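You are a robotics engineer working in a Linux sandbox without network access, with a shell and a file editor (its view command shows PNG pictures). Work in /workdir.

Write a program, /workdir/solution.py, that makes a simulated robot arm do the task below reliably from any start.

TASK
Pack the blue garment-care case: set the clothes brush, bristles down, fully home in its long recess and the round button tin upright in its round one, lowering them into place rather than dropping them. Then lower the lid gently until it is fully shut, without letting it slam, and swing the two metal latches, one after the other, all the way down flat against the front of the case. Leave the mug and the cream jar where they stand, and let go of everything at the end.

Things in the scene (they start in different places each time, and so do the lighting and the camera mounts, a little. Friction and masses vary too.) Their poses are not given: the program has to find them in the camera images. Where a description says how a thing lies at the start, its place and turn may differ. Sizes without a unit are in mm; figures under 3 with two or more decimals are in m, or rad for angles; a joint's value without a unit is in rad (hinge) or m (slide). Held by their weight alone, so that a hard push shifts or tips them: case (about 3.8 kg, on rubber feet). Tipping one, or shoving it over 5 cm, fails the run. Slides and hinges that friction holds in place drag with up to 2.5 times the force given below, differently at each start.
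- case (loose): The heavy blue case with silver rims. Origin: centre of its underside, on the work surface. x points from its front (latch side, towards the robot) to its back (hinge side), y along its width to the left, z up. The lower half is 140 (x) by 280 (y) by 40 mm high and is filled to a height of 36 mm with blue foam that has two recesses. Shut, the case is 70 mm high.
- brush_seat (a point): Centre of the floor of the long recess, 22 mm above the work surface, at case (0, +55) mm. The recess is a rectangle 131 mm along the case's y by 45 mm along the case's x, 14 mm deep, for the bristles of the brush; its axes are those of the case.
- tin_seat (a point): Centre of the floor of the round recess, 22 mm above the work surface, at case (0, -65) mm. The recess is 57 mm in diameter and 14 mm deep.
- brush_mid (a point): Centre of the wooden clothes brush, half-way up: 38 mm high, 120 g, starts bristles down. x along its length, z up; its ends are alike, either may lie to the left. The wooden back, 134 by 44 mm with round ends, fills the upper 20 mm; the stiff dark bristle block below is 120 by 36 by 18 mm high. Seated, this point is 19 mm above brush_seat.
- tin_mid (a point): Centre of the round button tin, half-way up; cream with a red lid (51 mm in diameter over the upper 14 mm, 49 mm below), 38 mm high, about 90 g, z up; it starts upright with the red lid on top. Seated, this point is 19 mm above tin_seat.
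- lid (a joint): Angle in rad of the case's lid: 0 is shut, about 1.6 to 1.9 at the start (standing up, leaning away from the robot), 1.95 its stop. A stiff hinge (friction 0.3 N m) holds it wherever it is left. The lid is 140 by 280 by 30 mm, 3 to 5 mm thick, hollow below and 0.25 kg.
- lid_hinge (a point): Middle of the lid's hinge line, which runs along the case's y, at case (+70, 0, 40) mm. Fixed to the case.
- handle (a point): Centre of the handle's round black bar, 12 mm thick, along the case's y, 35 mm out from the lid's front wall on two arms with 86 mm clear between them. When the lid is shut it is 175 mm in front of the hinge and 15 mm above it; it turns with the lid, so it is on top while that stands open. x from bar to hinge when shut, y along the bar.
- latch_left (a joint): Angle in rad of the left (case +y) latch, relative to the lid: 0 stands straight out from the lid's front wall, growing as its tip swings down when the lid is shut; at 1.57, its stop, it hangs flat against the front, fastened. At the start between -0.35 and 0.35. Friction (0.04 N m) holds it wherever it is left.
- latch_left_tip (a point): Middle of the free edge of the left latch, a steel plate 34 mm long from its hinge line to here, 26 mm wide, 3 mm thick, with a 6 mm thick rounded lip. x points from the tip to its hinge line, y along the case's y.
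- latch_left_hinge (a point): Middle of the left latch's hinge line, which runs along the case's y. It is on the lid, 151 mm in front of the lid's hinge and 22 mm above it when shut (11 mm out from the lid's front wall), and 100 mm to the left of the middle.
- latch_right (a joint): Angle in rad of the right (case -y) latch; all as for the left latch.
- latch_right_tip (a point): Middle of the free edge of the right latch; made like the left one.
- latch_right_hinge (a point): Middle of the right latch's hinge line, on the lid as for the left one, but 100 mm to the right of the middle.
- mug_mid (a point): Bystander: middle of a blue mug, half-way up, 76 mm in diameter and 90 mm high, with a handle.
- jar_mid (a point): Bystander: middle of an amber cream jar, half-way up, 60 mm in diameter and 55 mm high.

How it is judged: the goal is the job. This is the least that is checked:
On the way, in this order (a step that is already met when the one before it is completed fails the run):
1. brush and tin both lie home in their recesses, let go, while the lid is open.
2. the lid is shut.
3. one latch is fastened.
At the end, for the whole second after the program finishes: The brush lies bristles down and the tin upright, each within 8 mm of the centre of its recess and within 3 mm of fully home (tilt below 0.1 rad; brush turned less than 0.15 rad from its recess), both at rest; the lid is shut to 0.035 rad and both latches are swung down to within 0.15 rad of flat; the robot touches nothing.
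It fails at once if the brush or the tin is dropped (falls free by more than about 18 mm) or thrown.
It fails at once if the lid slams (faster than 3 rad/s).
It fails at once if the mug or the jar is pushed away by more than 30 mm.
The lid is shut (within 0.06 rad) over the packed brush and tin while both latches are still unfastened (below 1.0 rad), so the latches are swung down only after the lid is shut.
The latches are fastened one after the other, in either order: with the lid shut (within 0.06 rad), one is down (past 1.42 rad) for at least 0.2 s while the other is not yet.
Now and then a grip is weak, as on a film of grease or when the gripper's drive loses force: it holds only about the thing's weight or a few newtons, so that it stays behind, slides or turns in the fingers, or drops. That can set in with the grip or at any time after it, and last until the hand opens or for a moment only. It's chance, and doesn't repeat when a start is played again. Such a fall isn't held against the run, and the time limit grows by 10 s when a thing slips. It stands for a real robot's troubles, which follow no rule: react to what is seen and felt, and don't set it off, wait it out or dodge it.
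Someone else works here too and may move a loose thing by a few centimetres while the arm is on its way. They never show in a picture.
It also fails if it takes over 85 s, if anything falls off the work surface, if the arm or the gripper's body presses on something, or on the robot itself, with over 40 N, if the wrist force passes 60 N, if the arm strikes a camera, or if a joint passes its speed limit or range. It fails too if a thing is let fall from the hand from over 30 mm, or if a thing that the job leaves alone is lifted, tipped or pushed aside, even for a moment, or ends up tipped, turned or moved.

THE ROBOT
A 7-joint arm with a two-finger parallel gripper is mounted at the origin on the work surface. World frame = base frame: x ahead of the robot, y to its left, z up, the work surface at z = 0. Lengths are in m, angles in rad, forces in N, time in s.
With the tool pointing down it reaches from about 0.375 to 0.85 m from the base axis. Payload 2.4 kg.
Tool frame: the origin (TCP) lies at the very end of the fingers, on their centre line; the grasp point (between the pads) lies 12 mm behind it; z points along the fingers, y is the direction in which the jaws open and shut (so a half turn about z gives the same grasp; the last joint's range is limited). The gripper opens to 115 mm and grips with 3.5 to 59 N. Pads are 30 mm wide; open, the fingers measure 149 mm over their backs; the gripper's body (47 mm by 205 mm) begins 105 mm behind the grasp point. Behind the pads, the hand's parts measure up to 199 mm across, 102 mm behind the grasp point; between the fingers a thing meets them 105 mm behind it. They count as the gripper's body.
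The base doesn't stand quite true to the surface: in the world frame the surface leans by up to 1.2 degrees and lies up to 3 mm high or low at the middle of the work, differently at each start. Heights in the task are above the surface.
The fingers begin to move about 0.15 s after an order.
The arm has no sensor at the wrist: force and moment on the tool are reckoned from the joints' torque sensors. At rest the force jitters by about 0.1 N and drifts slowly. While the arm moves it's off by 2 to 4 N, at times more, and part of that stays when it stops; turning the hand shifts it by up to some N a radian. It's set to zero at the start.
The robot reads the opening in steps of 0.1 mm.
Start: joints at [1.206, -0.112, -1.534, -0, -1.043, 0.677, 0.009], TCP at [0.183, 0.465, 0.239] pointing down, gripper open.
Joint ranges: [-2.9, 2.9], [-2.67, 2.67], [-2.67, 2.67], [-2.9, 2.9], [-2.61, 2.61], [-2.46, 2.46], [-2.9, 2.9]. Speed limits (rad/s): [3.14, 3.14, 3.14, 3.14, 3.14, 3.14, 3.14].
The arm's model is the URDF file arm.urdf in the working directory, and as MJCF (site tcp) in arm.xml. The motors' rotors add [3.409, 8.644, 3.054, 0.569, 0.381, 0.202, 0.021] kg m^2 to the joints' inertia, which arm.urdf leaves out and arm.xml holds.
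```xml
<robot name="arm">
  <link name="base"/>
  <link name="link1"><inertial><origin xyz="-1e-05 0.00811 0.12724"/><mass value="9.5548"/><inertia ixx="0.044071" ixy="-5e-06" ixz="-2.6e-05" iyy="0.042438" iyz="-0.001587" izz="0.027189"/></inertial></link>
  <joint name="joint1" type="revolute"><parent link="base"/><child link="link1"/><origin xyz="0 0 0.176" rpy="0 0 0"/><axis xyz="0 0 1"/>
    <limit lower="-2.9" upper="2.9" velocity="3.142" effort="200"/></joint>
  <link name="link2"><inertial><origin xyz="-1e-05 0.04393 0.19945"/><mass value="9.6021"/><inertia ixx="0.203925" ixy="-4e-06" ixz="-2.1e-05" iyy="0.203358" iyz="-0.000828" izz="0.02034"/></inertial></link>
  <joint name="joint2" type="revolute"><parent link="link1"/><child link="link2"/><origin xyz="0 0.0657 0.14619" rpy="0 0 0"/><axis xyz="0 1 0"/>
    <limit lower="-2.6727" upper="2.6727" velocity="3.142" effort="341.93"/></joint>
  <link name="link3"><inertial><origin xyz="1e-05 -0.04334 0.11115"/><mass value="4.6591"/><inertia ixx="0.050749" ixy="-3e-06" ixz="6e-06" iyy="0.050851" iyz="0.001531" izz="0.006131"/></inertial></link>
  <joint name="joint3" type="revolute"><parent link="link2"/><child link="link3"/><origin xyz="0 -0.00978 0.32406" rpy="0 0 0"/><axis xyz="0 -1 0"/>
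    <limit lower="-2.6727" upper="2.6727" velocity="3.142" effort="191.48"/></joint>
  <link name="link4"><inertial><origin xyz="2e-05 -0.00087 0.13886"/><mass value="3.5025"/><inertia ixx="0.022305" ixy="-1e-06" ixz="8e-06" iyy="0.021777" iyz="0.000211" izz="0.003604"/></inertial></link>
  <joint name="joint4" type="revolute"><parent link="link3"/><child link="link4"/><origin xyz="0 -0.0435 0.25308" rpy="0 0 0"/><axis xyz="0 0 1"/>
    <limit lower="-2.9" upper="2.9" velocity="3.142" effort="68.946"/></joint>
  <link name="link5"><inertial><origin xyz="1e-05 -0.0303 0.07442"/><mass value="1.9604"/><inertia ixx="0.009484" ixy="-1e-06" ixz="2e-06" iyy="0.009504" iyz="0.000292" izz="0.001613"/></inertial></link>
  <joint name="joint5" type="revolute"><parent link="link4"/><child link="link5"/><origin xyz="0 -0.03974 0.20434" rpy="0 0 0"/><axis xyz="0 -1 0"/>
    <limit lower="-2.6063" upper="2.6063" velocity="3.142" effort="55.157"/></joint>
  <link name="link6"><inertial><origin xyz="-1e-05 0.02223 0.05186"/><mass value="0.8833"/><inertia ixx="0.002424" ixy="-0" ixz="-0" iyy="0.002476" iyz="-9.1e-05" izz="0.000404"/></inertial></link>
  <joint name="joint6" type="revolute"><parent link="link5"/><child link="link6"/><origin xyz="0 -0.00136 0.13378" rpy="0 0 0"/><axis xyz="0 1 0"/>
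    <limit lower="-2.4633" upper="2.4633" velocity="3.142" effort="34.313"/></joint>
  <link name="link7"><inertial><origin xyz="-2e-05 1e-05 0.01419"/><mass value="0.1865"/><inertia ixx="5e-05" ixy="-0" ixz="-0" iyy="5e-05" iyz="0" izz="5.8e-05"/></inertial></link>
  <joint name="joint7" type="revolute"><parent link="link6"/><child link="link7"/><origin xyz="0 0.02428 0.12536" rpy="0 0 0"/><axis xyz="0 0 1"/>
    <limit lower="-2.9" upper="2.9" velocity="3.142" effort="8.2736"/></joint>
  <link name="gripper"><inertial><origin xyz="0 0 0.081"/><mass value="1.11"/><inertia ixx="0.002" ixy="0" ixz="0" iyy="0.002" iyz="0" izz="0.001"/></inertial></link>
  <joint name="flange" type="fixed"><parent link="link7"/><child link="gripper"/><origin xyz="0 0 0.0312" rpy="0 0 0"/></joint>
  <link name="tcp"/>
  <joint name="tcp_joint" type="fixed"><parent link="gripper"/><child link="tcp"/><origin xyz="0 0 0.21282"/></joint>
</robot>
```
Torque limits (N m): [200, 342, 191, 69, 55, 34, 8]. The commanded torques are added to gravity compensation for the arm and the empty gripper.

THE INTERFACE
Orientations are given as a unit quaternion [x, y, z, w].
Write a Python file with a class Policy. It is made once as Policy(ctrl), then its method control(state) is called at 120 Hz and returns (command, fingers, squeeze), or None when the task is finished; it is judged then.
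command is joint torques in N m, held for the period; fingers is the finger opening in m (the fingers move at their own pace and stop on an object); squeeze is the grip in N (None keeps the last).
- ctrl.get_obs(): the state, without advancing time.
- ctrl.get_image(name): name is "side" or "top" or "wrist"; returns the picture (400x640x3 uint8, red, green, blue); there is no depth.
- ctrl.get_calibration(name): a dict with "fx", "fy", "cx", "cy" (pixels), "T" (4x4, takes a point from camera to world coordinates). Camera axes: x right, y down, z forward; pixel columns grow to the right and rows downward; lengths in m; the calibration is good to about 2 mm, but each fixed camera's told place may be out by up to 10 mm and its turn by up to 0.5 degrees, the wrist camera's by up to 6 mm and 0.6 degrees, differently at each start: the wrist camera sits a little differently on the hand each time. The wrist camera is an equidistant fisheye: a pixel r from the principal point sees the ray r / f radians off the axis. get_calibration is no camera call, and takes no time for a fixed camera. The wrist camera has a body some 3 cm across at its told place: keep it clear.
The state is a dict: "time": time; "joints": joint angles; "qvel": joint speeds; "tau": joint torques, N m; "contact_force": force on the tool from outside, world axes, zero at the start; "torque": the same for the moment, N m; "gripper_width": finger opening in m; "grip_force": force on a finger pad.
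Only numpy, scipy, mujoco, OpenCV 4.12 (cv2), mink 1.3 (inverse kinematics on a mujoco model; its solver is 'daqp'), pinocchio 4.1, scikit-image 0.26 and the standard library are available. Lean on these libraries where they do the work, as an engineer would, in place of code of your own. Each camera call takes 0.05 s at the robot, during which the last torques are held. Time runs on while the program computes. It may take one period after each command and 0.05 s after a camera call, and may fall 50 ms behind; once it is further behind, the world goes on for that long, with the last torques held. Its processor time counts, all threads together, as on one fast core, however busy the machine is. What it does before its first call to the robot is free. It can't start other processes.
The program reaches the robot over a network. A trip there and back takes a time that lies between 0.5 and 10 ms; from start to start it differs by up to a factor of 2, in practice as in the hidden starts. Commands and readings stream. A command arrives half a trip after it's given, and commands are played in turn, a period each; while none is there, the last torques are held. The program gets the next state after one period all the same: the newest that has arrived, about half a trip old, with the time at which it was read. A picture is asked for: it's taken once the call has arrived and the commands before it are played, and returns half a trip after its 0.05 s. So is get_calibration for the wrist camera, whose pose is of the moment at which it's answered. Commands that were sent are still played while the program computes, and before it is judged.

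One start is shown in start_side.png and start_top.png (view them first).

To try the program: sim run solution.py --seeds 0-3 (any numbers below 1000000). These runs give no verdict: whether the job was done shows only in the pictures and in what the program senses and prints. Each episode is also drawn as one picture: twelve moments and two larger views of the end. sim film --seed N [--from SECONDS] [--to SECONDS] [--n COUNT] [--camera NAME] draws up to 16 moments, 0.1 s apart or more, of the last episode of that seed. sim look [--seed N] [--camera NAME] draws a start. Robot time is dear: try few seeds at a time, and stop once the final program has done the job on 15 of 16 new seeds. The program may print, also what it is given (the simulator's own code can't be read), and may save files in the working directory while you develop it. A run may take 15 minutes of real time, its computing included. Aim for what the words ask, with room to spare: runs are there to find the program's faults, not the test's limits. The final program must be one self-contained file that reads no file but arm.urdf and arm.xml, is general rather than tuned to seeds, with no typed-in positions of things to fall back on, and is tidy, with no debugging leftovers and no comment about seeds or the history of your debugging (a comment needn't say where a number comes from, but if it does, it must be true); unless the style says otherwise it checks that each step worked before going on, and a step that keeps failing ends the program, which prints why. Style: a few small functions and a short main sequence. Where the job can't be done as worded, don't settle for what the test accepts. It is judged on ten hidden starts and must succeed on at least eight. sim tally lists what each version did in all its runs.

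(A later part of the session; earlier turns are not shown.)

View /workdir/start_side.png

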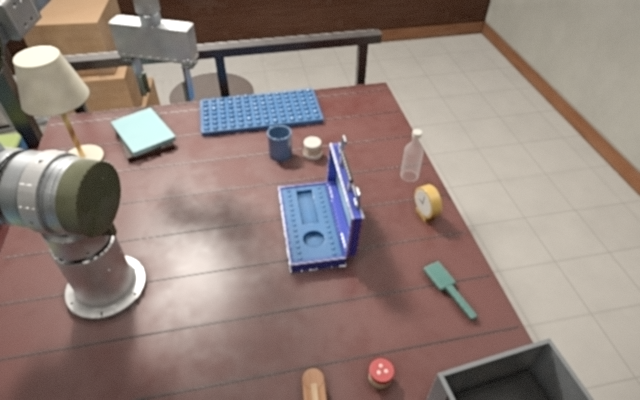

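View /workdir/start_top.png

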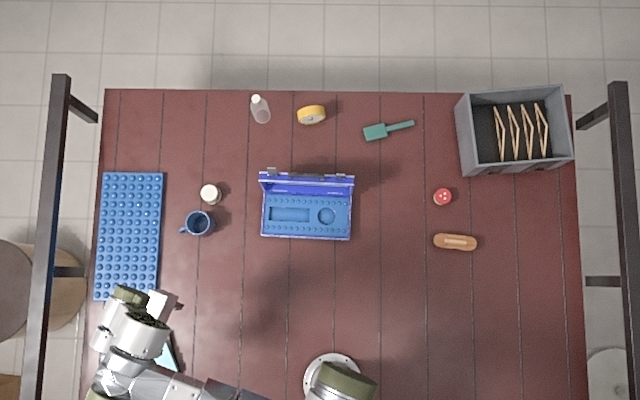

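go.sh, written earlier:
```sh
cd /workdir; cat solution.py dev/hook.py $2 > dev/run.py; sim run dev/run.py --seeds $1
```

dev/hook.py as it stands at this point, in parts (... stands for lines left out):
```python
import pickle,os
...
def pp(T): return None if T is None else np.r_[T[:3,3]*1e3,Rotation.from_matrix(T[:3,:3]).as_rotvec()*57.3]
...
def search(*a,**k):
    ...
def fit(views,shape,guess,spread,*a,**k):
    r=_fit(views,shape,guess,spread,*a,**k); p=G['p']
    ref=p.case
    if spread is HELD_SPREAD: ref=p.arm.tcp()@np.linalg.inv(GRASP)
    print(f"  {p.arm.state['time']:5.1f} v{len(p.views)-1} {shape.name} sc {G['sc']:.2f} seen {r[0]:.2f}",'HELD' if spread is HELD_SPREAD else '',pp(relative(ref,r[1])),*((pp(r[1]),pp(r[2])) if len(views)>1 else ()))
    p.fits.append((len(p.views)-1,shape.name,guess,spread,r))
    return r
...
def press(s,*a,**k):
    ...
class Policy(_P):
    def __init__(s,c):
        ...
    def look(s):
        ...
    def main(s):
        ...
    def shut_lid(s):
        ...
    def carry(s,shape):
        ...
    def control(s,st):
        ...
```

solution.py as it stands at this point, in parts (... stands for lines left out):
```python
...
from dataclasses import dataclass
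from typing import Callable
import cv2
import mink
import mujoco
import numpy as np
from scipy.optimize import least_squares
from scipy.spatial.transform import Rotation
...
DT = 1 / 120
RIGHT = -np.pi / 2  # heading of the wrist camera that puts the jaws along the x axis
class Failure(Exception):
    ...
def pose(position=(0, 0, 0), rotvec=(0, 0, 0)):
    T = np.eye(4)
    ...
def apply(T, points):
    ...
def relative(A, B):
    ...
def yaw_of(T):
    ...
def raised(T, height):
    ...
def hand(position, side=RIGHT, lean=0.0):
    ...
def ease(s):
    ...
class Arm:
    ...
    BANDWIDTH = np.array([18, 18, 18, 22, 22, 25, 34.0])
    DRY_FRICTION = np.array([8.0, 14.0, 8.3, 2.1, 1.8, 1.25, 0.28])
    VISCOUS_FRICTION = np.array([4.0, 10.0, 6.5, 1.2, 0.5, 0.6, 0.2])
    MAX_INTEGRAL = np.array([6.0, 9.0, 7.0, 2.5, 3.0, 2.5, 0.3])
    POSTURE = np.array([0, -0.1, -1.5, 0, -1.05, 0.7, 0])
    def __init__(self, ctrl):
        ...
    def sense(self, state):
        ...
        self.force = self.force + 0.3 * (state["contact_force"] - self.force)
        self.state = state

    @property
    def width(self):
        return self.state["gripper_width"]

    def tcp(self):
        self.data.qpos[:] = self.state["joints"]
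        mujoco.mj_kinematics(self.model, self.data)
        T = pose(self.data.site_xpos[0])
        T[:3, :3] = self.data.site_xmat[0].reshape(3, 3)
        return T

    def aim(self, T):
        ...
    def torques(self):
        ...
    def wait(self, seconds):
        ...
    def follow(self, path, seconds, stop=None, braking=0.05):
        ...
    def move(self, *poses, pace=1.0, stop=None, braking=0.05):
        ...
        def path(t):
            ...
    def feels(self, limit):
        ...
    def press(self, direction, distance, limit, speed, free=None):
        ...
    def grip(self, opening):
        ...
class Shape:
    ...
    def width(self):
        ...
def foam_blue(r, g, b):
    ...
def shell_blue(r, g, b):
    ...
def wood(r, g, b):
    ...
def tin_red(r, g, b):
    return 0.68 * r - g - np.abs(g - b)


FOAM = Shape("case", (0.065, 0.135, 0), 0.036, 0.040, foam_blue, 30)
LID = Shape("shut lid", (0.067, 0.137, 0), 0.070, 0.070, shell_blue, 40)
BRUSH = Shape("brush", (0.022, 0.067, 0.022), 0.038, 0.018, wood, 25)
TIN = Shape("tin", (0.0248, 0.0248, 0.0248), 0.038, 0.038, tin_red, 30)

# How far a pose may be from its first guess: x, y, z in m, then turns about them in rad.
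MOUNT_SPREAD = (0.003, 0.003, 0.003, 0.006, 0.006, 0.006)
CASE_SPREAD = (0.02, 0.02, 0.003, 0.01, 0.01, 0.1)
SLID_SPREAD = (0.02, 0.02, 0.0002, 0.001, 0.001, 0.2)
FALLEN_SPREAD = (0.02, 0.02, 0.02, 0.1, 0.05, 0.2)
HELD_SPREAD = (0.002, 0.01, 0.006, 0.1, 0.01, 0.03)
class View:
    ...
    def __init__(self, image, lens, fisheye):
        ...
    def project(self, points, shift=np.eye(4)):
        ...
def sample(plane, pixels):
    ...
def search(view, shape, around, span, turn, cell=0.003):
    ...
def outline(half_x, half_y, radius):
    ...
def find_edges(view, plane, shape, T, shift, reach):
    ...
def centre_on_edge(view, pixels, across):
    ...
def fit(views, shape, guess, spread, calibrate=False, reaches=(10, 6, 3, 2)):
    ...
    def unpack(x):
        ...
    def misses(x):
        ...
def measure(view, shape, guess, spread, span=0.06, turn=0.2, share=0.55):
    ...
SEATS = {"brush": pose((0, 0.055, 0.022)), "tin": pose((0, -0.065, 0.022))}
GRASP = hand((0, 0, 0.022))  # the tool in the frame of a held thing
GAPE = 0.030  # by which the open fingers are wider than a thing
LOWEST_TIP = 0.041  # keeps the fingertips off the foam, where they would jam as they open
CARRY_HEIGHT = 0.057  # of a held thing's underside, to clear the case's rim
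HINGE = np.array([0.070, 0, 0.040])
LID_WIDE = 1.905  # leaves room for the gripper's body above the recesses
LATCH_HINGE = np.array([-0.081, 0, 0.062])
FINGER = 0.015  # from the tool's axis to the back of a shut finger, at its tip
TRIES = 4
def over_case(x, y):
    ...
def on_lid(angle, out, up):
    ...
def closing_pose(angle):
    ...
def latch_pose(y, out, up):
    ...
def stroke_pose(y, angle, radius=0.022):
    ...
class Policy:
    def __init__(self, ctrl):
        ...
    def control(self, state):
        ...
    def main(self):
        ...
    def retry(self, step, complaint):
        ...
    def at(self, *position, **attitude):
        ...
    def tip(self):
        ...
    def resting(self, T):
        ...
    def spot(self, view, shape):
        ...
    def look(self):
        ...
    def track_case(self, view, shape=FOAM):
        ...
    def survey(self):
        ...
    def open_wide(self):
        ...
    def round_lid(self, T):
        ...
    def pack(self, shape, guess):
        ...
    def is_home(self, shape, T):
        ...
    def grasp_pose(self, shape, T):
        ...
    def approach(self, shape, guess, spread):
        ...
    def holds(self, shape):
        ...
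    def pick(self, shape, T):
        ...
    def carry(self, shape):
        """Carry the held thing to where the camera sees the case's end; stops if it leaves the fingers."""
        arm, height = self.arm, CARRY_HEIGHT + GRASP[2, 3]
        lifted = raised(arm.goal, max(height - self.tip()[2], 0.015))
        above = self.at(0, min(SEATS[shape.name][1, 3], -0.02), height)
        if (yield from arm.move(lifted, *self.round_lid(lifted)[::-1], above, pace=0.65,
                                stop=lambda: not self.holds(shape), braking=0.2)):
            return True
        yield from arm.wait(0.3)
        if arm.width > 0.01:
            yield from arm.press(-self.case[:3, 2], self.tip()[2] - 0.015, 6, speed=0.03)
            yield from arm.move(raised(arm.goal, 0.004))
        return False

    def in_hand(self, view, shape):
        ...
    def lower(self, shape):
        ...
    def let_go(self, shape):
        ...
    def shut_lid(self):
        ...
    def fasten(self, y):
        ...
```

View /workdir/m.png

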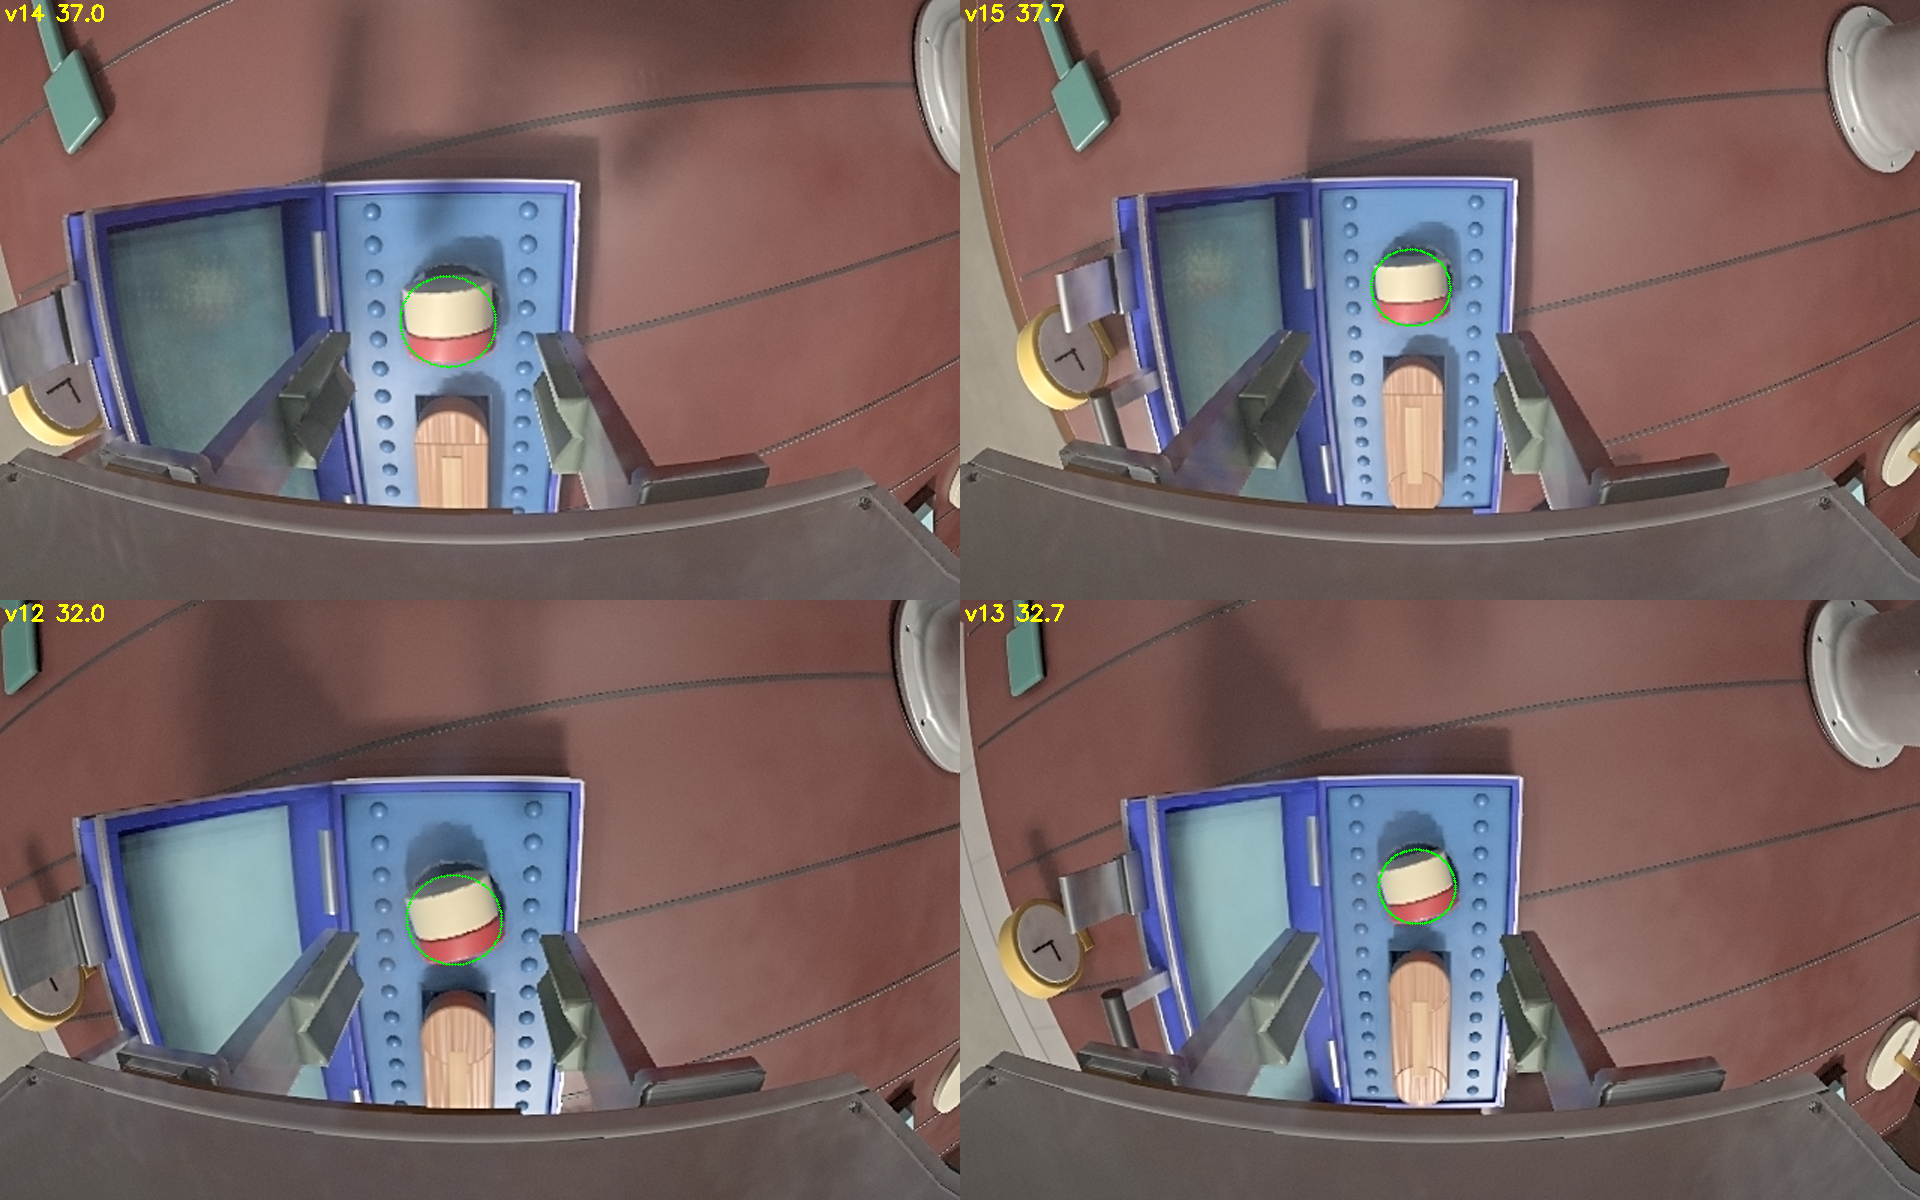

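```bash
cd /workdir; python - <<'E'
s=open('solution.py').read()
def rep(a,b):
    global s
    assert s.count(a)==1,a
    s=s.replace(a,b)
rep("""        if (yield from arm.move(lifted, *self.round_lid(lifted)[::-1], above, pace=0.65,
                                stop=lambda: not self.holds(shape), braking=0.2)):
""","""        bumped = arm.feels(14)
        if (yield from arm.move(lifted, *self.round_lid(lifted)[::-1], above, pace=0.5,
                                stop=lambda: bumped() or not self.holds(shape), braking=0.12)):
""")
rep("""        if arm.width > 0.01:
            yield""","""        if arm.width > 0.01:  # still in the fingers: set it down before letting go
            yield""")
open('solution.py','w').write(s)
E
bash dev/go.sh 107,113,122,125,138 > log3.txt; grep -v -E "case sc|shut lid sc|drawn" log3.txt
```

```text
seed 107: ran (53.51 s, 0.43 s of it while the program computed)
  peaks (forces smoothed over 0.04 s; joint_speed as a share of its limit): {'wrist_N': 15.95, 'joint_speed': 0.71}
  printed:
       10.4 v4 brush sc 0.70 seen 1.00  [  46.5 -245.3    0.    -0.    -0.    20.9]
       11.0 v5 brush sc 0.72 seen 1.00  [  46.3 -245.6    0.1   -0.    -0.    20.9]
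       15.6 v6 brush sc 0.87 seen 1.00 HELD [-1.1 -1.5  0.5 -0.3  0.   0.1]
       18.2 press True [ 1.2 56.3 43.2] [-1.9 -0.7  7. ] w 43.8 pad 35.0
       19.5 v7 brush sc 0.91 seen 1.00  [ 0.9 54.5 22.7 -0.7  0.5 -0. ]
       21.3 v8 tin sc 0.75 seen 0.64  [-180.9 -410.4    0.1    0.    -0.    -6.5]
       21.9 v9 tin sc 0.78 seen 0.65  [-181.3 -409.8    0.2    0.    -0.    -6.5]
       26.6 v10 tin sc 0.74 seen 0.99 HELD [-0.7  3.6 -1.4  2.7 -0.3 -0.1]
       28.9 press True [  1.  -66.3  43.5] [-1.9 -0.4  7.5] w 49.9 pad 35.0
       30.1 v11 tin sc 0.77 seen 1.00  [  2.2 -64.9  20.7   0.1  -2.1  -0.1]
       38.6 press True [-39.4 -14.4  72.1] [-5.7  1.2 13.3] w 0.5 pad 7.4
       lid: max tip speed/0.115 0.89 max lag 7 maxF [ 8.5  5.2 16. ]
       44.0 press True [-97.5  99.6  23.1] [-8.3 -0.2  5.8] w 0.5 pad 4.3
       50.0 press True [-97.9 -99.9  23. ] [-8.5 -3.3  4.9] w 0.5 pad 4.0
    The case is packed, shut and latched.
    data/r_e87a98.pkl
seed 113: ran (52.72 s, 0.37 s of it while the program computed)
  peaks (forces smoothed over 0.04 s; joint_speed as a share of its limit): {'wrist_N': 14.55, 'joint_speed': 0.69}
  printed:
       10.4 v4 brush sc 0.60 seen 0.96  [ 104.6 -280.3    0.     0.    -0.   -16.2]
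       11.0 v5 brush sc 0.60 seen 0.96  [ 104.6 -280.2    0.    -0.    -0.   -16.2]
       15.8 v6 brush sc 0.87 seen 0.93 HELD [ 0.5  0.3 -0.9 -0.4  0.  -0.3]
       18.4 press True [-0.5 54.7 44.1] [-0.9  0.5  7.3] w 43.8 pad 35.0
       19.7 v7 brush sc 0.87 seen 1.00  [ 0.7 55.2 21.9  0.8 -0.6 -0.2]
       21.1 v8 tin sc 0.75 seen 1.00  [-154.9 -329.1    0.1    0.     0.    -2.8]
       21.7 v9 tin sc 0.74 seen 1.00  [-155.3 -329.3    0.2    0.    -0.    -2.8]
       25.9 v10 tin sc 0.64 seen 0.90 HELD [ 0.3  1.  -2.   0.4  0.   0. ]
       28.1 press True [ -0.4 -65.9  45.2] [-1.4  0.7  7.5] w 50.0 pad 35.0
       29.4 v11 tin sc 0.75 seen 1.00  [  0.5 -65.2  21.7   0.2  -0.2  -0.1]
       37.9 press True [-39.3 -15.5  70.7] [-4.5 -0.6 13.1] w 0.5 pad 6.7
       lid: max tip speed/0.115 0.86 max lag 7 maxF [ 6.9  5.7 15.6]
       43.3 press True [-98.3  99.5  22.6] [-8.6  1.7  1.1] w 0.5 pad 4.4
       49.2 press True [ -98.4 -100.3   22.8] [-7.7 -2.7  2.7] w 0.5 pad 4.1
    The case is packed, shut and latched.
    data/r_547b02.pkl
seed 122: ran (54.06 s, 0.4 s of it while the program computed)
  peaks (forces smoothed over 0.04 s; joint_speed as a share of its limit): {'wrist_N': 15.07, 'joint_speed': 0.7}; upsets: ['brush was moved 25 mm at 9.9 s']
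  printed:
       10.6 v4 brush sc 0.66 seen 0.99  [ -95.1 -378.8    0.     0.    -0.   -18.5]
       11.2 v5 brush sc 0.66 seen 1.00  [ -96.  -377.9    0.1    0.    -0.   -18.5]
       15.9 v6 brush sc 0.88 seen 0.91 HELD [ 0.   0.5 -0.8 -0.1 -0.1 -0.1]
       18.4 press True [ 0.1 54.4 44.2] [-0.4 -1.7  7.7] w 43.8 pad 35.0
       19.8 v7 brush sc 0.90 seen 1.00  [ 1.2 54.7 22.1  0.4 -0.8 -0.1]
       21.5 v8 tin sc 0.73 seen 0.84  [ 103.  -192.5    0.1    0.    -0.     8.7]
       22.1 v9 tin sc 0.65 seen 0.78  [ 101.9 -193.3    0.2    0.    -0.     8.8]
       CARRY True min grip 8.2 tip [ -0.5 -65.4  78.8]
       27.3 v10 tin sc 0.66 seen 0.89 HELD [ 0.2  2.9 -5.9  2.3 -0.2 -0. ]
       29.5 press True [  0.  -66.1  47.6] [-1.5  1.5  7.3] w 49.9 pad 35.0
       30.8 v11 tin sc 0.73 seen 1.00  [  1.1 -64.   19.8   1.4  -0.6  -0.1]
       39.2 press True [-41.8 -15.5  71.7] [-4.9  2.4 13.6] w 0.5 pad 6.7
       lid: max tip speed/0.115 0.87 max lag 7 maxF [ 7.8  4.  16.5]
       44.6 press True [-98.4  98.8  22.4] [-9.9  3.8  2.9] w 0.5 pad 5.3
       50.5 press True [-98.4 -99.9  23.2] [-9.   0.2  4.6] w 0.5 pad 4.2
    The case is packed, shut and latched.
    data/r_aa3356.pkl
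seed 125: ran (52.98 s, 0.39 s of it while the program computed)
  peaks (forces smoothed over 0.04 s; joint_speed as a share of its limit): {'wrist_N': 16.27, 'joint_speed': 0.77}; upsets: ['brush was moved 32 mm at 9.7 s']
  printed:
       10.5 v4 brush sc 0.68 seen 0.76  [ 178.1 -408.1   -0.1   -0.    -0.    34.1]
       11.1 v5 brush sc 0.72 seen 1.00  [ 177.3 -408.    -0.1   -0.    -0.    33.5]
       16.2 v6 brush sc 0.88 seen 0.96 HELD [-0.1 -0.8 -0.4 -0.3 -0.   0. ]
       18.8 press True [ 0.6 55.5 43.5] [-1.8  0.2  7.1] w 43.8 pad 35.0
       20.1 v7 brush sc 0.90 seen 1.00  [ 1.5 55.7 20.9  2.2 -0.5  0.1]
       21.6 v8 tin sc 0.63 seen 1.00  [-116.1 -360.4    0.1    0.    -0.     9.4]
       22.2 v9 tin sc 0.59 seen 0.95  [-116.9 -360.6    0.2    0.    -0.     9.4]
       26.5 v10 tin sc 0.24 seen 0.57 HELD [-0.3  3.8  1.4  5.2 -0.1 -0. ]
       28.5 press True [  0.4 -67.2  46.5] [-0.9 -0.8  6.8] w 49.9 pad 35.0
       29.7 v11 tin sc 0.45 seen 0.76  [  1.5 -65.2  19.9   0.7  -0.7   0.2]
       38.3 press True [-42.  -16.   70.3] [-7.8  0.8 13.4] w 0.5 pad 7.0
       lid: max tip speed/0.115 0.98 max lag 7 maxF [10.1  6.6 16.3]
       43.6 press True [-98.8  99.7  22.7] [-8.3  1.9 -0. ] w 0.5 pad 3.8
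       49.5 press True [ -98.1 -100.4   23. ] [-7.8  3.9  0.5] w 0.5 pad 4.6
    The case is packed, shut and latched.
    data/r_dc7f1e.pkl
seed 138: ran (53.31 s, 0.38 s of it while the program computed)
  peaks (forces smoothed over 0.04 s; joint_speed as a share of its limit): {'wrist_N': 16.82, 'joint_speed': 0.7}
  printed:
       10.5 v4 brush sc 0.58 seen 1.00  [ -90.4 -434.6    0.1    0.    -0.   -34.9]
       11.1 v5 brush sc 0.59 seen 1.00  [ -90.9 -434.1    0.1    0.    -0.   -34.8]
       16.1 v6 brush sc 0.87 seen 0.99 HELD [-0.1 -0.1  0.2  0.   0.   0. ]
       18.7 press True [ 0.1 55.4 43.3] [-0.8  1.2  7.6] w 43.8 pad 35.0
       20.0 v7 brush sc 0.88 seen 1.00  [ 1.3 54.6 23.5 -1.3 -0.8 -0.2]
       21.6 v8 tin sc 0.72 seen 0.96  [-167.7 -366.9    0.1    0.    -0.   -12.2]
       22.2 v9 tin sc 0.73 seen 0.80  [-168.3 -366.9    0.2    0.    -0.   -12.1]
       26.6 v10 tin sc 0.71 seen 0.98 HELD [ 0.2  3.1 -1.8  2.4 -0.3 -0. ]
       28.9 press True [ -0.2 -66.2  44.3] [-1.9 -0.1  7.6] w 50.0 pad 35.0
       30.1 v11 tin sc 0.76 seen 1.00  [  1.1 -63.4  21.2   2.6  -0.9  -0.3]
       38.6 press True [-42.5 -15.9  70.8] [-6.8 -1.  13.5] w 0.5 pad 7.3
       lid: max tip speed/0.115 0.95 max lag 8 maxF [ 9.5  5.1 16.8]
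       44.0 press True [-98.6  99.9  23.1] [-7.9 -1.9  4.1] w 0.5 pad 4.3
       49.8 press True [ -98.8 -100.9   22.8] [-7.6 -5.2  2.1] w 0.5 pad 3.4
    The case is packed, shut and latched.
    data/r_928f77.pkl
5 run
```

```bash
cd /workdir; cat > dev/t4.py <<'E'
import sys,glob,pickle,os; sys.path[:0]=['.']
from solution import *
np.set_printoptions(precision=2,suppress=True,linewidth=220)
D=[pickle.load(open(f,'rb')) for f in sorted(glob.glob('data/r_*'),key=os.path.getmtime)[3:]]
def view(v): return View(v['im'],dict(fx=v['f'][0],fy=v['f'][1],cx=v['c'][0],cy=v['c'][1],T=v['T']),True)
C={n:[(V[j],g,sp,r) for V,L,F in D for j,m,g,sp,r in F if m==n and r[0]>.3] for n in ('tin','brush')}
if __name__=='__main__':
  T=[]
  for n,cnt in (('tin',12),('brush',6)):
    for v,g,sp,r in sorted(C[n],key=lambda c:c[3][0])[:cnt]:
        c=view(v).project(apply(r[1],[[0,0,.038]]))[0].astype(int); h=60 if n=='tin' else 100
        im=cv2.resize(cv2.getRectSubPix(v['im'],(2*h,2*h),c.astype(float))[...,::-1],(300,300)); cv2.putText(im,f'{r[0]:.2f}',(5,20),0,.7,(0,255,0),2); T.append(im)
        print(n,v['im'][c[1]+22,c[0]],v['im'][c[1],c[0]+52])
  cv2.imwrite('m.png',np.vstack([np.hstack(T[k:k+6]) for k in (0,6,12)]))
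E
python dev/t4.py
```

View /workdir/m.png

```text
tin [246 176 172] [76 80 73]
tin [245 136 133] [155 121 115]
tin [248 137 134] [149 115 109]
tin [253 154 150] [96 92 85]
tin [229 144 140] [67 68 62]
tin [234 144 141] [154 119 113]
tin [240 153 150] [136 170 209]
tin [238 134 129] [143 107 100]
tin [223 127 125] [73 78 81]
tin [155  73  75] [130 102  96]
tin [234 130 125] [156 119 111]
tin [150  57  61] [143 114 107]
brush [233 198 159] [126  97  93]
brush [206 168 132] [69 64 58]
brush [200 155 117] [114  82  74]
brush [255 217 175] [77 80 75]
brush [218 183 145] [123  96  87]
brush [217 185 148] [94 88 77]
```

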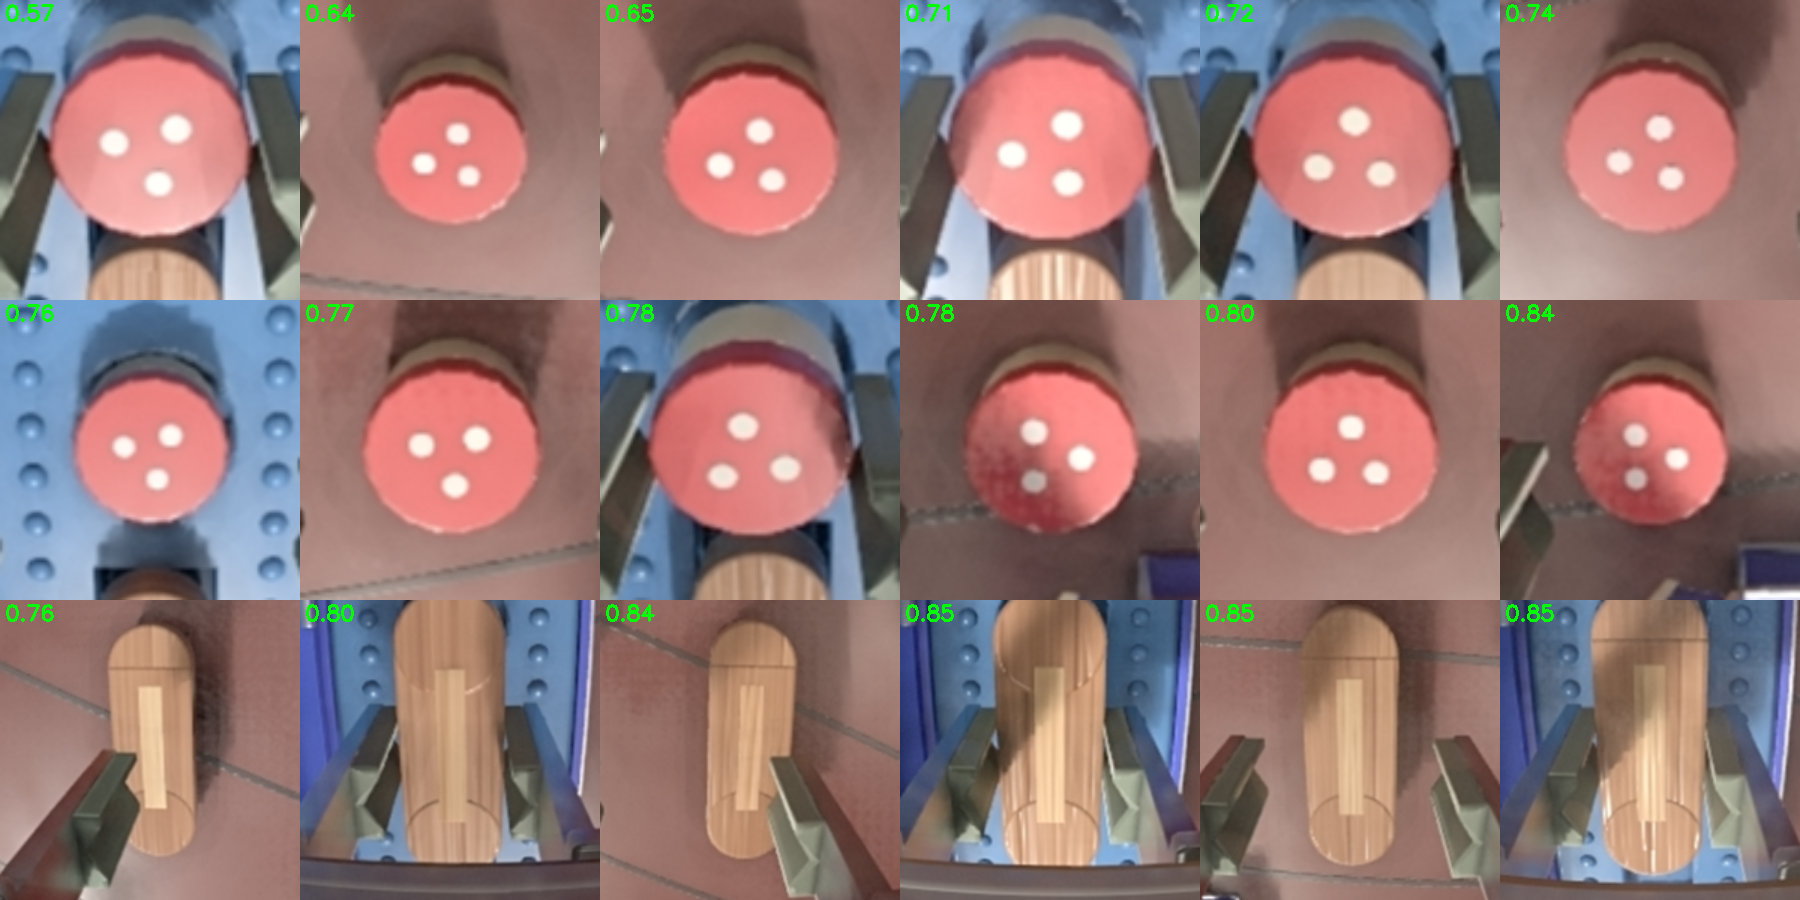

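```bash
cd /workdir; cat > dev/t5.py <<'E'
from t4 import *
V0,_=pickle.load(open(glob.glob('data/probe*')[0],'rb'))
tops=[View(cv2.imread(f'pics/look_{i}.png')[...,::-1],V0[0][2],False) for i in list(range(7,13))+list(range(14,54))]
ref=[search(t,TIN,pose((.4,0,0)),.45,.8,.005)[1] for t in tops]
for a,c,con in [(-.32,0,30),(0,45,40),(0,40,45),(.1,60,45),(.15,70,45),(.25,85,50),(.15,60,50)]:
    TIN.colour=lambda r,g,b:r-g-np.abs(g-b)+a*r-c; TIN.contrast=con
    S=[];E=[];Z=[];Y=[]
    for v,g,sp,r in C['tin']:
        w=view(v); sc,T=search(w,TIN,r[1],.09,0); q=fit([w],TIN,g,sp); S.append((sc,q[0])); E.append(np.linalg.norm(T[:3,3]-r[1][:3,3]))
        l=relative(v['case'],q[1])
        if sp[2]>.015 and abs(l[1,3]+.065)<.01: Z.append((l[1,3]*1e3+65,l[2,3]*1e3-22,np.degrees(np.arccos(l[2,2]))))
        if sp==HELD_SPREAD: Y.append(relative(v['tcp']@np.linalg.inv(GRASP),q[1])[1:3,3]*1e3)
    R=[search(t,TIN,pose((.4,0,0)),.45,.8,.005) for t in tops]
    print(a,c,con,'sc',np.sort(np.array(S)[:,0])[:3],'seen',np.sort(np.array(S)[:,1])[:5],'jump',round(max(E),3),'| top',np.sort([r[0] for r in R])[:3],round(max(np.linalg.norm(r[1][:3,3]-x[:3,3]) for r,x in zip(R,ref)),3),'| seat',np.mean(Z,0),np.std(Z,0),np.max(Z,0),'held',np.median(Y,0))
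E
cd /workdir; PYTHONPATH=dev python dev/t5.py
```

```text
Traceback (most recent call last):
  File "/workdir/dev/t5.py", line 1, in <module>
    from t4 import *
  File "/workdir/dev/t4.py", line 2, in <module>
    from solution import *
  File "/workdir/solution.py", line 10, in <module>
    import cv2
ModuleNotFoundError: No module named 'cv2'
```

```bash
cd /workdir; python dev/t5.py
```

```text
-0.32 0 30 sc [0.23 0.45 0.47] seen [0.57 0.64 0.65 0.71 0.72] jump 0.004 | top [0.29 0.35 0.38] 0.0 | seat [ 0.93 -1.65  1.47] [0.89 0.7  0.65] [ 2.86 -0.31  2.74] held [ 3.64 -2.09]
0 45 40 sc [0.63 0.73 0.75] seen [0.77 0.8  0.84 0.85 0.87] jump 0.003 | top [0.28 0.39 0.57] 0.007 | seat [0.15 0.1  0.95] [0.84 0.54 0.48] [1.93 1.07 1.84] held [ 3.58 -2.52]
0 40 45 sc [0.65 0.74 0.76] seen [0.71 0.74 0.85 0.87 0.87] jump 0.0 | top [0.34 0.43 0.58] 0.007 | seat [-0.    0.52  0.93] [0.82 0.5  0.45] [1.75 1.5  1.68] held [ 3.15 -2.11]
0.1 60 45 sc [0.69 0.71 0.73] seen [0.84 0.84 0.85 0.9  0.9 ] jump 0.003 | top [0.24 0.35 0.58] 0.007 | seat [0.05 0.34 0.92] [0.85 0.52 0.45] [1.88 1.47 1.65] held [ 3.19 -2.27]
0.15 70 45 sc [0.7  0.71 0.71] seen [0.8  0.83 0.84 0.87 0.89] jump 0.003 | top [0.2  0.3  0.56] 0.007 | seat [0.06 0.29 0.88] [0.84 0.53 0.44] [1.92 1.33 1.68] held [ 3.18 -1.84]
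0.25 85 50 sc [0.69 0.7  0.76] seen [0.77 0.82 0.83 0.87 0.88] jump 0.003 | top [0.18 0.27 0.56] 0.007 | seat [0.02 0.48 0.85] [0.85 0.52 0.39] [2.   1.61 1.46] held [ 3.03 -1.91]
0.15 60 50 sc [0.75 0.77 0.77] seen [0.85 0.86 0.86 0.9  0.92] jump 0.003 | top [0.34 0.44 0.66] 0.007 | seat [-0.14  0.95  0.87] [0.87 0.5  0.41] [1.94 1.92 1.66] held [ 2.97 -2.25]
```

```bash
cd /workdir; sed -i 's/return 0.68 \* r - g - np.abs(g - b)/return 1.15 * r - g - np.abs(g - b) - 60/; s/0.038, 0.038, tin_red, 30/0.038, 0.038, tin_red, 50/' solution.py; sed -n '/^# -* the job/,$p' solution.py; awk 'length>120' solution.py; wc -l solution.py
```

```text
# ---------------------------------------------------------------- the job

SEATS = {"brush": pose((0, 0.055, 0.022)), "tin": pose((0, -0.065, 0.022))}
GRASP = hand((0, 0, 0.022))  # the tool in the frame of a held thing
GAPE = 0.030  # by which the open fingers are wider than a thing
LOWEST_TIP = 0.041  # keeps the fingertips off the foam, where they would jam as they open
CARRY_HEIGHT = 0.057  # of a held thing's underside, to clear the case's rim
HINGE = np.array([0.070, 0, 0.040])
LID_WIDE = 1.905  # leaves room for the gripper's body above the recesses
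LATCH_HINGE = np.array([-0.081, 0, 0.062])
FINGER = 0.015  # from the tool's axis to the back of a shut finger, at its tip
TRIES = 4


def over_case(x, y):
    return abs(x) < 0.07 and abs(y) < 0.14


def on_lid(angle, out, up):
    """In the case's frame, the point of the lid that lies `out` from the hinge and `up` when shut."""
    return apply(pose(HINGE, (0, angle, 0)), (-out, 0, up))


def closing_pose(angle):
    """The upright, shut fingers touching the lid from behind: at its handle, its edge, then its top."""
    x, _, z = on_lid(min(angle, 1.85), 0.127 - 0.007 * angle, 0.030)
    x = max(x, on_lid(angle, 0.140, 0.030)[0], on_lid(angle, 0.175, 0.015)[0] + 0.006)
    return hand((x + FINGER, -0.015, z))


def latch_pose(y, out, up):
    """The shut fingers, leaning in, with their leading edge `out` from a latch's hinge and `up` from it."""
    return hand(LATCH_HINGE + (-out - FINGER, y, up), lean=0.12)


def stroke_pose(y, angle, radius=0.022):
    """The fingers' edge on the latch's plate, inside its lip; for negative angles, straight above."""
    return latch_pose(y, radius * np.cos(max(angle, 0)), -radius * min(np.sin(angle), angle))


class Policy:
    def __init__(self, ctrl):
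        self.ctrl = ctrl
        self.arm = Arm(ctrl)
        self.mount = np.eye(4)  # correction of the wrist camera's told pose
        self.case = None
        self.steps = self.main()

    def control(self, state):
        self.arm.sense(state)
        try:
            next(self.steps)
        except StopIteration:
            return None
        except Failure as why:
            print(f"Gave up at {state['time']:.1f} s: {why}")
            return None
        return self.arm.torques(), self.arm.fingers, self.arm.squeeze

    def main(self):
        top = View(self.ctrl.get_image("top"), self.ctrl.get_calibration("top"), fisheye=False)
        self.case, brush, tin = (self.spot(top, shape) for shape in (FOAM, BRUSH, TIN))
        yield from self.retry(self.survey, "the case could not be measured")
        yield from self.retry(self.open_wide, "the lid would not open far enough")
        yield from self.pack(BRUSH, brush)
        yield from self.pack(TIN, tin)
        yield from self.retry(self.shut_lid, "the lid would not shut")
        yield from self.retry(lambda: self.fasten(+0.100), "the left latch would not go down")
        yield from self.retry(lambda: self.fasten(-0.100), "the right latch would not go down")
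        yield from self.arm.wait(0.2)
        print("The case is packed, shut and latched.")

    def retry(self, step, complaint):
        for _ in range(TRIES):
            if (yield from step()):
                return
            print(f"{self.arm.state['time']:.1f} s: {complaint}")
        raise Failure(complaint)

    def at(self, *position, **attitude):
        """A tool pose given in the case's frame."""
        return self.case @ hand(position, **attitude)

    def tip(self):
        """The fingertips' position in the case's frame."""
        return relative(self.case, self.arm.tcp())[:3, 3]

    def resting(self, T):
        """The pose T set down level: on the work surface, or at the recesses' depth in the case."""
        local = relative(self.case, T)
        x, y = local[:2, 3]
        return self.case @ pose((x, y, 0.024 if over_case(x, y) else 0), (0, 0, yaw_of(local)))

    def spot(self, view, shape):
        """Rough pose of a thing anywhere within the arm's reach."""
        score, T = search(view, shape, pose((0.4, 0, 0)), 0.45, np.pi / 2 if shape is BRUSH else 0.8, cell=0.005)
        if score < 0.15:
            raise Failure(f"the {shape.name} is nowhere to be seen")
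        return T

    def look(self):
        yield from self.arm.wait(0.12)
        view = View(self.ctrl.get_image("wrist"), self.ctrl.get_calibration("wrist"), fisheye=True)
        view.T = view.T @ self.mount
        return view

    def track_case(self, view, shape=FOAM):
        """Follow the case if it has been moved; True if it was seen."""
        T = measure(view, shape, self.case, SLID_SPREAD, share=0.25)
        if T is not None:
            self.case = T
        return T is not None

    def survey(self):
        """Measure the case and the wrist camera's mount together, from three sides."""
        views, self.mount = [], np.eye(4)
        for position, side, lean in (((-0.07, -0.05, 0.18), -RIGHT, -0.25), ((-0.055, 0, 0.17), 0, 0.25),
                                     ((-0.04, 0.04, 0.16), RIGHT, 0.2)):
            yield from self.arm.move(self.at(*position, side=side, lean=lean))
            views.append((yield from self.look()))
        _, rough = search(views[1], FOAM, self.case, 0.06, 0.2)
        seen, case, mount = fit(views, FOAM, rough, CASE_SPREAD, True, (16, 10, 6, 3, 2, 2))
        if seen < 0.55:
            self.case = rough
            return False
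        self.case, self.mount = case, mount
        return True

    def open_wide(self):
        """Push the lid back by its upper rim, to just short of its stop."""
        arm = self.arm
        arm.fingers = 0.0
        yield from arm.move(self.at(0.02, 0.04, 0.155))
        yield from arm.grip(0.0)
        if not self.track_case((yield from self.look())):
            return False
        x = on_lid(LID_WIDE, 0.140, 0)[0] - FINGER - 0.001
        blocked = arm.feels(13)
        if (yield from arm.move(self.at(x, 0.02, 0.155), pace=0.35, stop=blocked)):
            # The wrist gives under the load, so creep on until the fingers are really there.
            yield from arm.follow(lambda t: self.at(x + 0.012 * t, 0.02, 0.155), 1.0,
                                  stop=lambda: blocked() or self.tip()[0] > x - 0.001)
        done = self.tip()[0] > x - 0.004
        yield from arm.move(self.at(0, 0.02, 0.155))
        return done

    def round_lid(self, T):
        """Way points that keep the hand off the lid, from over the recesses to the tool pose T."""
        x, y, z = relative(self.case, T)[:3, 3]
        if y > -0.15 or x < 0:
            return []
        clear = min(y, -0.225)
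        return [self.at(0, -0.225, z)] + ([pose(self.case[:3, 1] * (clear - y)) @ T] if clear < y else [])

    def pack(self, shape, guess):
        """Bring a thing home, picking it up afresh if it slips or ends up badly seated."""
        self.arm.fingers = shape.width + GAPE
        T = yield from self.approach(shape, self.resting(guess), SLID_SPREAD)
        for _ in range(TRIES):
            if (yield from self.pick(shape, T)) and (yield from self.carry(shape)):
                yield from self.lower(shape)
            guess = yield from self.let_go(shape)
            T = yield from self.approach(shape, guess, FALLEN_SPREAD)
            if self.is_home(shape, T):
                return
            print(f"{self.arm.state['time']:.1f} s: the {shape.name} is not home")
        raise Failure(f"the {shape.name} would not go home")

    def is_home(self, shape, T):
        error = relative(self.case @ SEATS[shape.name], T)
        x, y, z = apply(error, (0, 0, 0.019)) - (0, 0, 0.019)
        return (np.hypot(x, y) < 0.0075 and -0.009 < z < 0.005 and error[2, 2] > np.cos(0.09)
                and (shape is TIN or abs(error[0, 1]) < 0.12))

    def grasp_pose(self, shape, T):
        """Jaws across the brush, or along the case's x axis for the tin; pitched as the thing lies."""
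        local = relative(self.case, T)
        yaw = 0 if shape is TIN else (yaw_of(local) + np.pi / 2) % np.pi - np.pi / 2
        up = pose(rotvec=(0, 0, -yaw))[:3, :3] @ local[:3, 2]
        pitch = np.arctan2(-up[1], up[2])
        x, y, z = apply(local, GRASP[:3, 3])
        z = max(z, LOWEST_TIP if over_case(x, y) else 0.014)
        return (self.case @ pose((x, y, z), (0, 0, yaw)) @ pose(rotvec=(pitch if abs(pitch) > 0.08 else 0, 0, 0))
                @ hand((0, 0, 0)))

    def approach(self, shape, guess, spread):
        """Hover ever closer until a thing is seen where the hand expects it, or home; returns its pose."""
        arm, height = self.arm, 0.065
        hover = raised(self.grasp_pose(shape, guess), height)
        route = self.round_lid(hover) if self.tip()[1] > -0.15 else []
        for _ in range(2 * TRIES):
            yield from arm.move(*route, raised(self.grasp_pose(shape, guess), height))
            route, close = [], height < 0.05
            T = measure((yield from self.look()), shape, guess, spread, 0.03 + height, 0.5 if close else np.pi / 2)
            if T is None:
                height = 0.13
            elif self.is_home(shape, T) or (close and np.linalg.norm(T[:2, 3] - guess[:2, 3]) < 0.006):
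                return T
            else:
                guess, height = T, 0.035
        raise Failure(f"the {shape.name} was not found standing upright")

    def holds(self, shape):
        return abs(self.arm.width - shape.width) < 0.012

    def pick(self, shape, T):
        arm = self.arm
        if not (yield from arm.move(self.grasp_pose(shape, T), pace=0.5, stop=arm.feels(8))):
            return False
        yield from arm.grip(0.0)
        return self.holds(shape)

    def carry(self, shape):
        """Carry the held thing to where the camera sees the case's end; stops if it leaves the fingers."""
        arm, height = self.arm, CARRY_HEIGHT + GRASP[2, 3]
        lifted = raised(arm.goal, max(height - self.tip()[2], 0.015))
        above = self.at(0, min(SEATS[shape.name][1, 3], -0.02), height)
        bumped = arm.feels(14)
        if (yield from arm.move(lifted, *self.round_lid(lifted)[::-1], above, pace=0.5,
                                stop=lambda: bumped() or not self.holds(shape), braking=0.12)):
            return True
        yield from arm.wait(0.3)
        if arm.width > 0.01:  # still in the fingers: set it down before letting go
            yield from arm.press(-self.case[:3, 2], self.tip()[2] - 0.015, 6, speed=0.03)
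            yield from arm.move(raised(arm.goal, 0.004))
        return False

    def in_hand(self, view, shape):
        """The tool's pose in the held thing's frame; the pads let it slide and pitch, but not turn."""
        nominal = self.arm.tcp() @ np.linalg.inv(GRASP)
        T = measure(view, shape, nominal, HELD_SPREAD, span=0.03, turn=0, share=0.45)
        slip = np.eye(4) if T is None else relative(nominal, T)
        pitch, top = np.arctan2(-slip[1, 2], slip[2, 2]), np.array([0, 0, shape.top])
        slip = pose(apply(slip, top), (pitch if abs(pitch) > 0.06 else 0, 0, 0)) @ pose(-top)
        return relative(slip, GRASP)

    def lower(self, shape):
        """Line the held thing up with its recess by sight, and lower it until it bears on something."""
        arm = self.arm
        view = yield from self.look()
        self.track_case(view)
        seated = self.case @ SEATS[shape.name] @ self.in_hand(view, shape)
        bumped = arm.feels(10)
        if (yield from arm.move(raised(seated, 0.030), raised(seated, 0.019), pace=0.7,
                                stop=lambda: bumped() or arm.width < 0.01)):
            yield from arm.wait(0.15)
            yield from arm.press(-self.case[:3, 2], min(0.028, self.tip()[2] - LOWEST_TIP), 6, speed=0.017)

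    def let_go(self, shape):
        """Open the hand; returns the pose at which the thing is to be expected."""
        guess = self.resting(self.arm.tcp() @ np.linalg.inv(GRASP))
        yield from self.arm.grip(shape.width + GAPE)
        return guess

    def shut_lid(self):
        """Guide the lid down from behind with the fingers and press it home; True if it is level then."""
        arm = self.arm
        arm.fingers = 0.0
        x, y, _ = self.tip()
        yield from arm.move(self.at(x, y, 0.245), self.at(min(x, 0), 0.03, 0.245))
        self.track_case((yield from self.look()))
        first, last, seconds = 1.99, 0.07, 5.2
        behind = self.case @ closing_pose(first)
        if not (yield from arm.move(raised(behind, 0.105), behind, stop=arm.feels(14))):
            return False
        yield from arm.wait(0.1)
        free = arm.force
        if not (yield from arm.follow(lambda t: self.case @ closing_pose(first + (last - first) * ease(t / seconds)),
                                      seconds, stop=arm.feels(24))):
            return False
        yield from arm.press(-self.case[:3, 2], 0.018, 12, speed=0.014, free=free)
        height = self.tip()[2] - LID.top
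        yield from arm.move(raised(arm.goal, 0.035))
        if abs(height) > 0.006:
            return False
        self.case = raised(self.case, height)
        return True

    def fasten(self, y):
        """Stroke a latch most of the way down, then push its lip flat; True if it stops where it should."""
        arm = self.arm
        yield from arm.move(self.case @ latch_pose(y, 0.025, 0.05))
        self.track_case((yield from self.look()), LID)
        first, last, seconds = -1.2, 1.25, 1.6
        yield from arm.move(self.case @ stroke_pose(y, first))
        flat = False
        if (yield from arm.follow(lambda t: self.case @ stroke_pose(y, first + (last - first) * ease(t / seconds)),
                                  seconds, stop=arm.feels(18))):
            yield from arm.move(self.case @ latch_pose(y, 0.021, -0.021), self.case @ latch_pose(y, 0.019, -0.039))
            yield from arm.wait(0.15)
            stopped = yield from arm.press(self.case[:3, 0], 0.024, 8, speed=0.016)
            flat = stopped and abs(self.tip()[0] - latch_pose(y, 0.002, 0)[0, 3]) < 0.004
        up = self.tip()[2] - LATCH_HINGE[2]
        yield from arm.move(self.case @ latch_pose(y, 0.042, up), self.case @ latch_pose(y, 0.042, 0.05))
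        return flat
658 solution.py
```

```bash
cd /workdir; python - <<'E'
s=open('solution.py').read()
def rep(a,b):
    global s
    assert s.count(a)==1,a
    s=s.replace(a,b)
rep("""        bumped = arm.feels(10)
        if (yield from arm.move(raised(seated, 0.030), raised(seated, 0.019), pace=0.7,
                                stop=lambda: bumped() or arm.width < 0.01)):
            yield from arm.wait(0.15)
            yield from arm.press(-self.case[:3, 2], min(0.028, self.tip()[2] - LOWEST_TIP), 6, speed=0.017)
""","""        bumped = arm.feels(10)
        yield from arm.move(raised(seated, 0.030), raised(seated, 0.017), pace=0.7,
                            stop=lambda: bumped() or arm.is_empty)
        yield from arm.wait(0.15)
        if not arm.is_empty:
            yield from arm.press(-self.case[:3, 2], self.tip()[2] - LOWEST_TIP, 6, speed=0.017)
""")
rep("if arm.width > 0.01:  # still in the fingers: set it down","if not arm.is_empty:  # set it down")
rep("    def tcp(self):","    @property\n    def is_empty(self):\n        return self.width < 0.01\n\n    def tcp(self):")
rep("    def pick(self, shape, T):\n",'    def pick(self, shape, T):\n        """Come down round the thing and grip it; True if it is between the fingers."""\n')
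rep("    def look(self):\n",'    def look(self):\n        """A wrist picture, taken once the arm has settled."""\n')
rep("    def is_home(self, shape, T):\n",'    def is_home(self, shape, T):\n        """Whether a thing seen at the pose T lies level on the floor of its recess."""\n')
open('solution.py','w').write(s)
E
sim run solution.py --seeds 2000-2007
```

```text
seed 2000: ran (52.7 s, 0.12 s of it while the program computed)
  peaks (forces smoothed over 0.04 s; joint_speed as a share of its limit): {'wrist_N': 15.92, 'joint_speed': 0.72}; upsets: ['brush was moved 18 mm at 9.6 s']
  printed:
    The case is packed, shut and latched.
seed 2001: ran (50.27 s, 0.13 s of it while the program computed)
  peaks (forces smoothed over 0.04 s; joint_speed as a share of its limit): {'wrist_N': 16.78, 'joint_speed': 0.71}
  printed:
    The case is packed, shut and latched.
seed 2002: ran (52.2 s, 0.12 s of it while the program computed)
  peaks (forces smoothed over 0.04 s; joint_speed as a share of its limit): {'wrist_N': 13.61, 'joint_speed': 0.76}
  printed:
    The case is packed, shut and latched.
seed 2003: ran (52.32 s, 0.12 s of it while the program computed)
  peaks (forces smoothed over 0.04 s; joint_speed as a share of its limit): {'wrist_N': 16.21, 'joint_speed': 0.72}
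  printed:
    The case is packed, shut and latched.
seed 2004: ran (51.6 s, 0.07 s of it while the program computed)
  peaks (forces smoothed over 0.04 s; joint_speed as a share of its limit): {'wrist_N': 15.23, 'joint_speed': 0.7}; upsets: ['brush was moved 35 mm at 9.5 s']
  printed:
    The case is packed, shut and latched.
seed 2005: ran (55.14 s, 0.12 s of it while the program computed)
  peaks (forces smoothed over 0.04 s; joint_speed as a share of its limit): {'wrist_N': 15.13, 'joint_speed': 0.71}; upsets: ['brush was moved 27 mm at 9.6 s']
  printed:
    15.3 s: the brush is not home
    The case is packed, shut and latched.
seed 2006: ran (51.28 s, 0.12 s of it while the program computed)
  peaks (forces smoothed over 0.04 s; joint_speed as a share of its limit): {'wrist_N': 16.99, 'joint_speed': 0.7}; upsets: ['brush was moved 24 mm at 9.7 s']
  printed:
    The case is packed, shut and latched.
seed 2007: ran (51.28 s, 0.12 s of it while the program computed)
  peaks (forces smoothed over 0.04 s; joint_speed as a share of its limit): {'wrist_N': 14.72, 'joint_speed': 0.7}; upsets: ['brush was moved 34 mm at 9.7 s']
  printed:
    The case is packed, shut and latched.
seed 2000 drawn, picture: /workdir/pics/film_40_2000.png
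seed 2001 drawn, picture: /workdir/pics/film_40_2001.png
seed 2002 drawn, picture: /workdir/pics/film_40_2002.png
seed 2003 drawn, picture: /workdir/pics/film_40_2003.png
seed 2004 drawn, picture: /workdir/pics/film_40_2004.png
seed 2005 drawn, picture: /workdir/pics/film_40_2005.png
seed 2006 drawn, picture: /workdir/pics/film_40_2006.png
seed 2007 drawn, picture: /workdir/pics/film_40_2007.png
8 run
```

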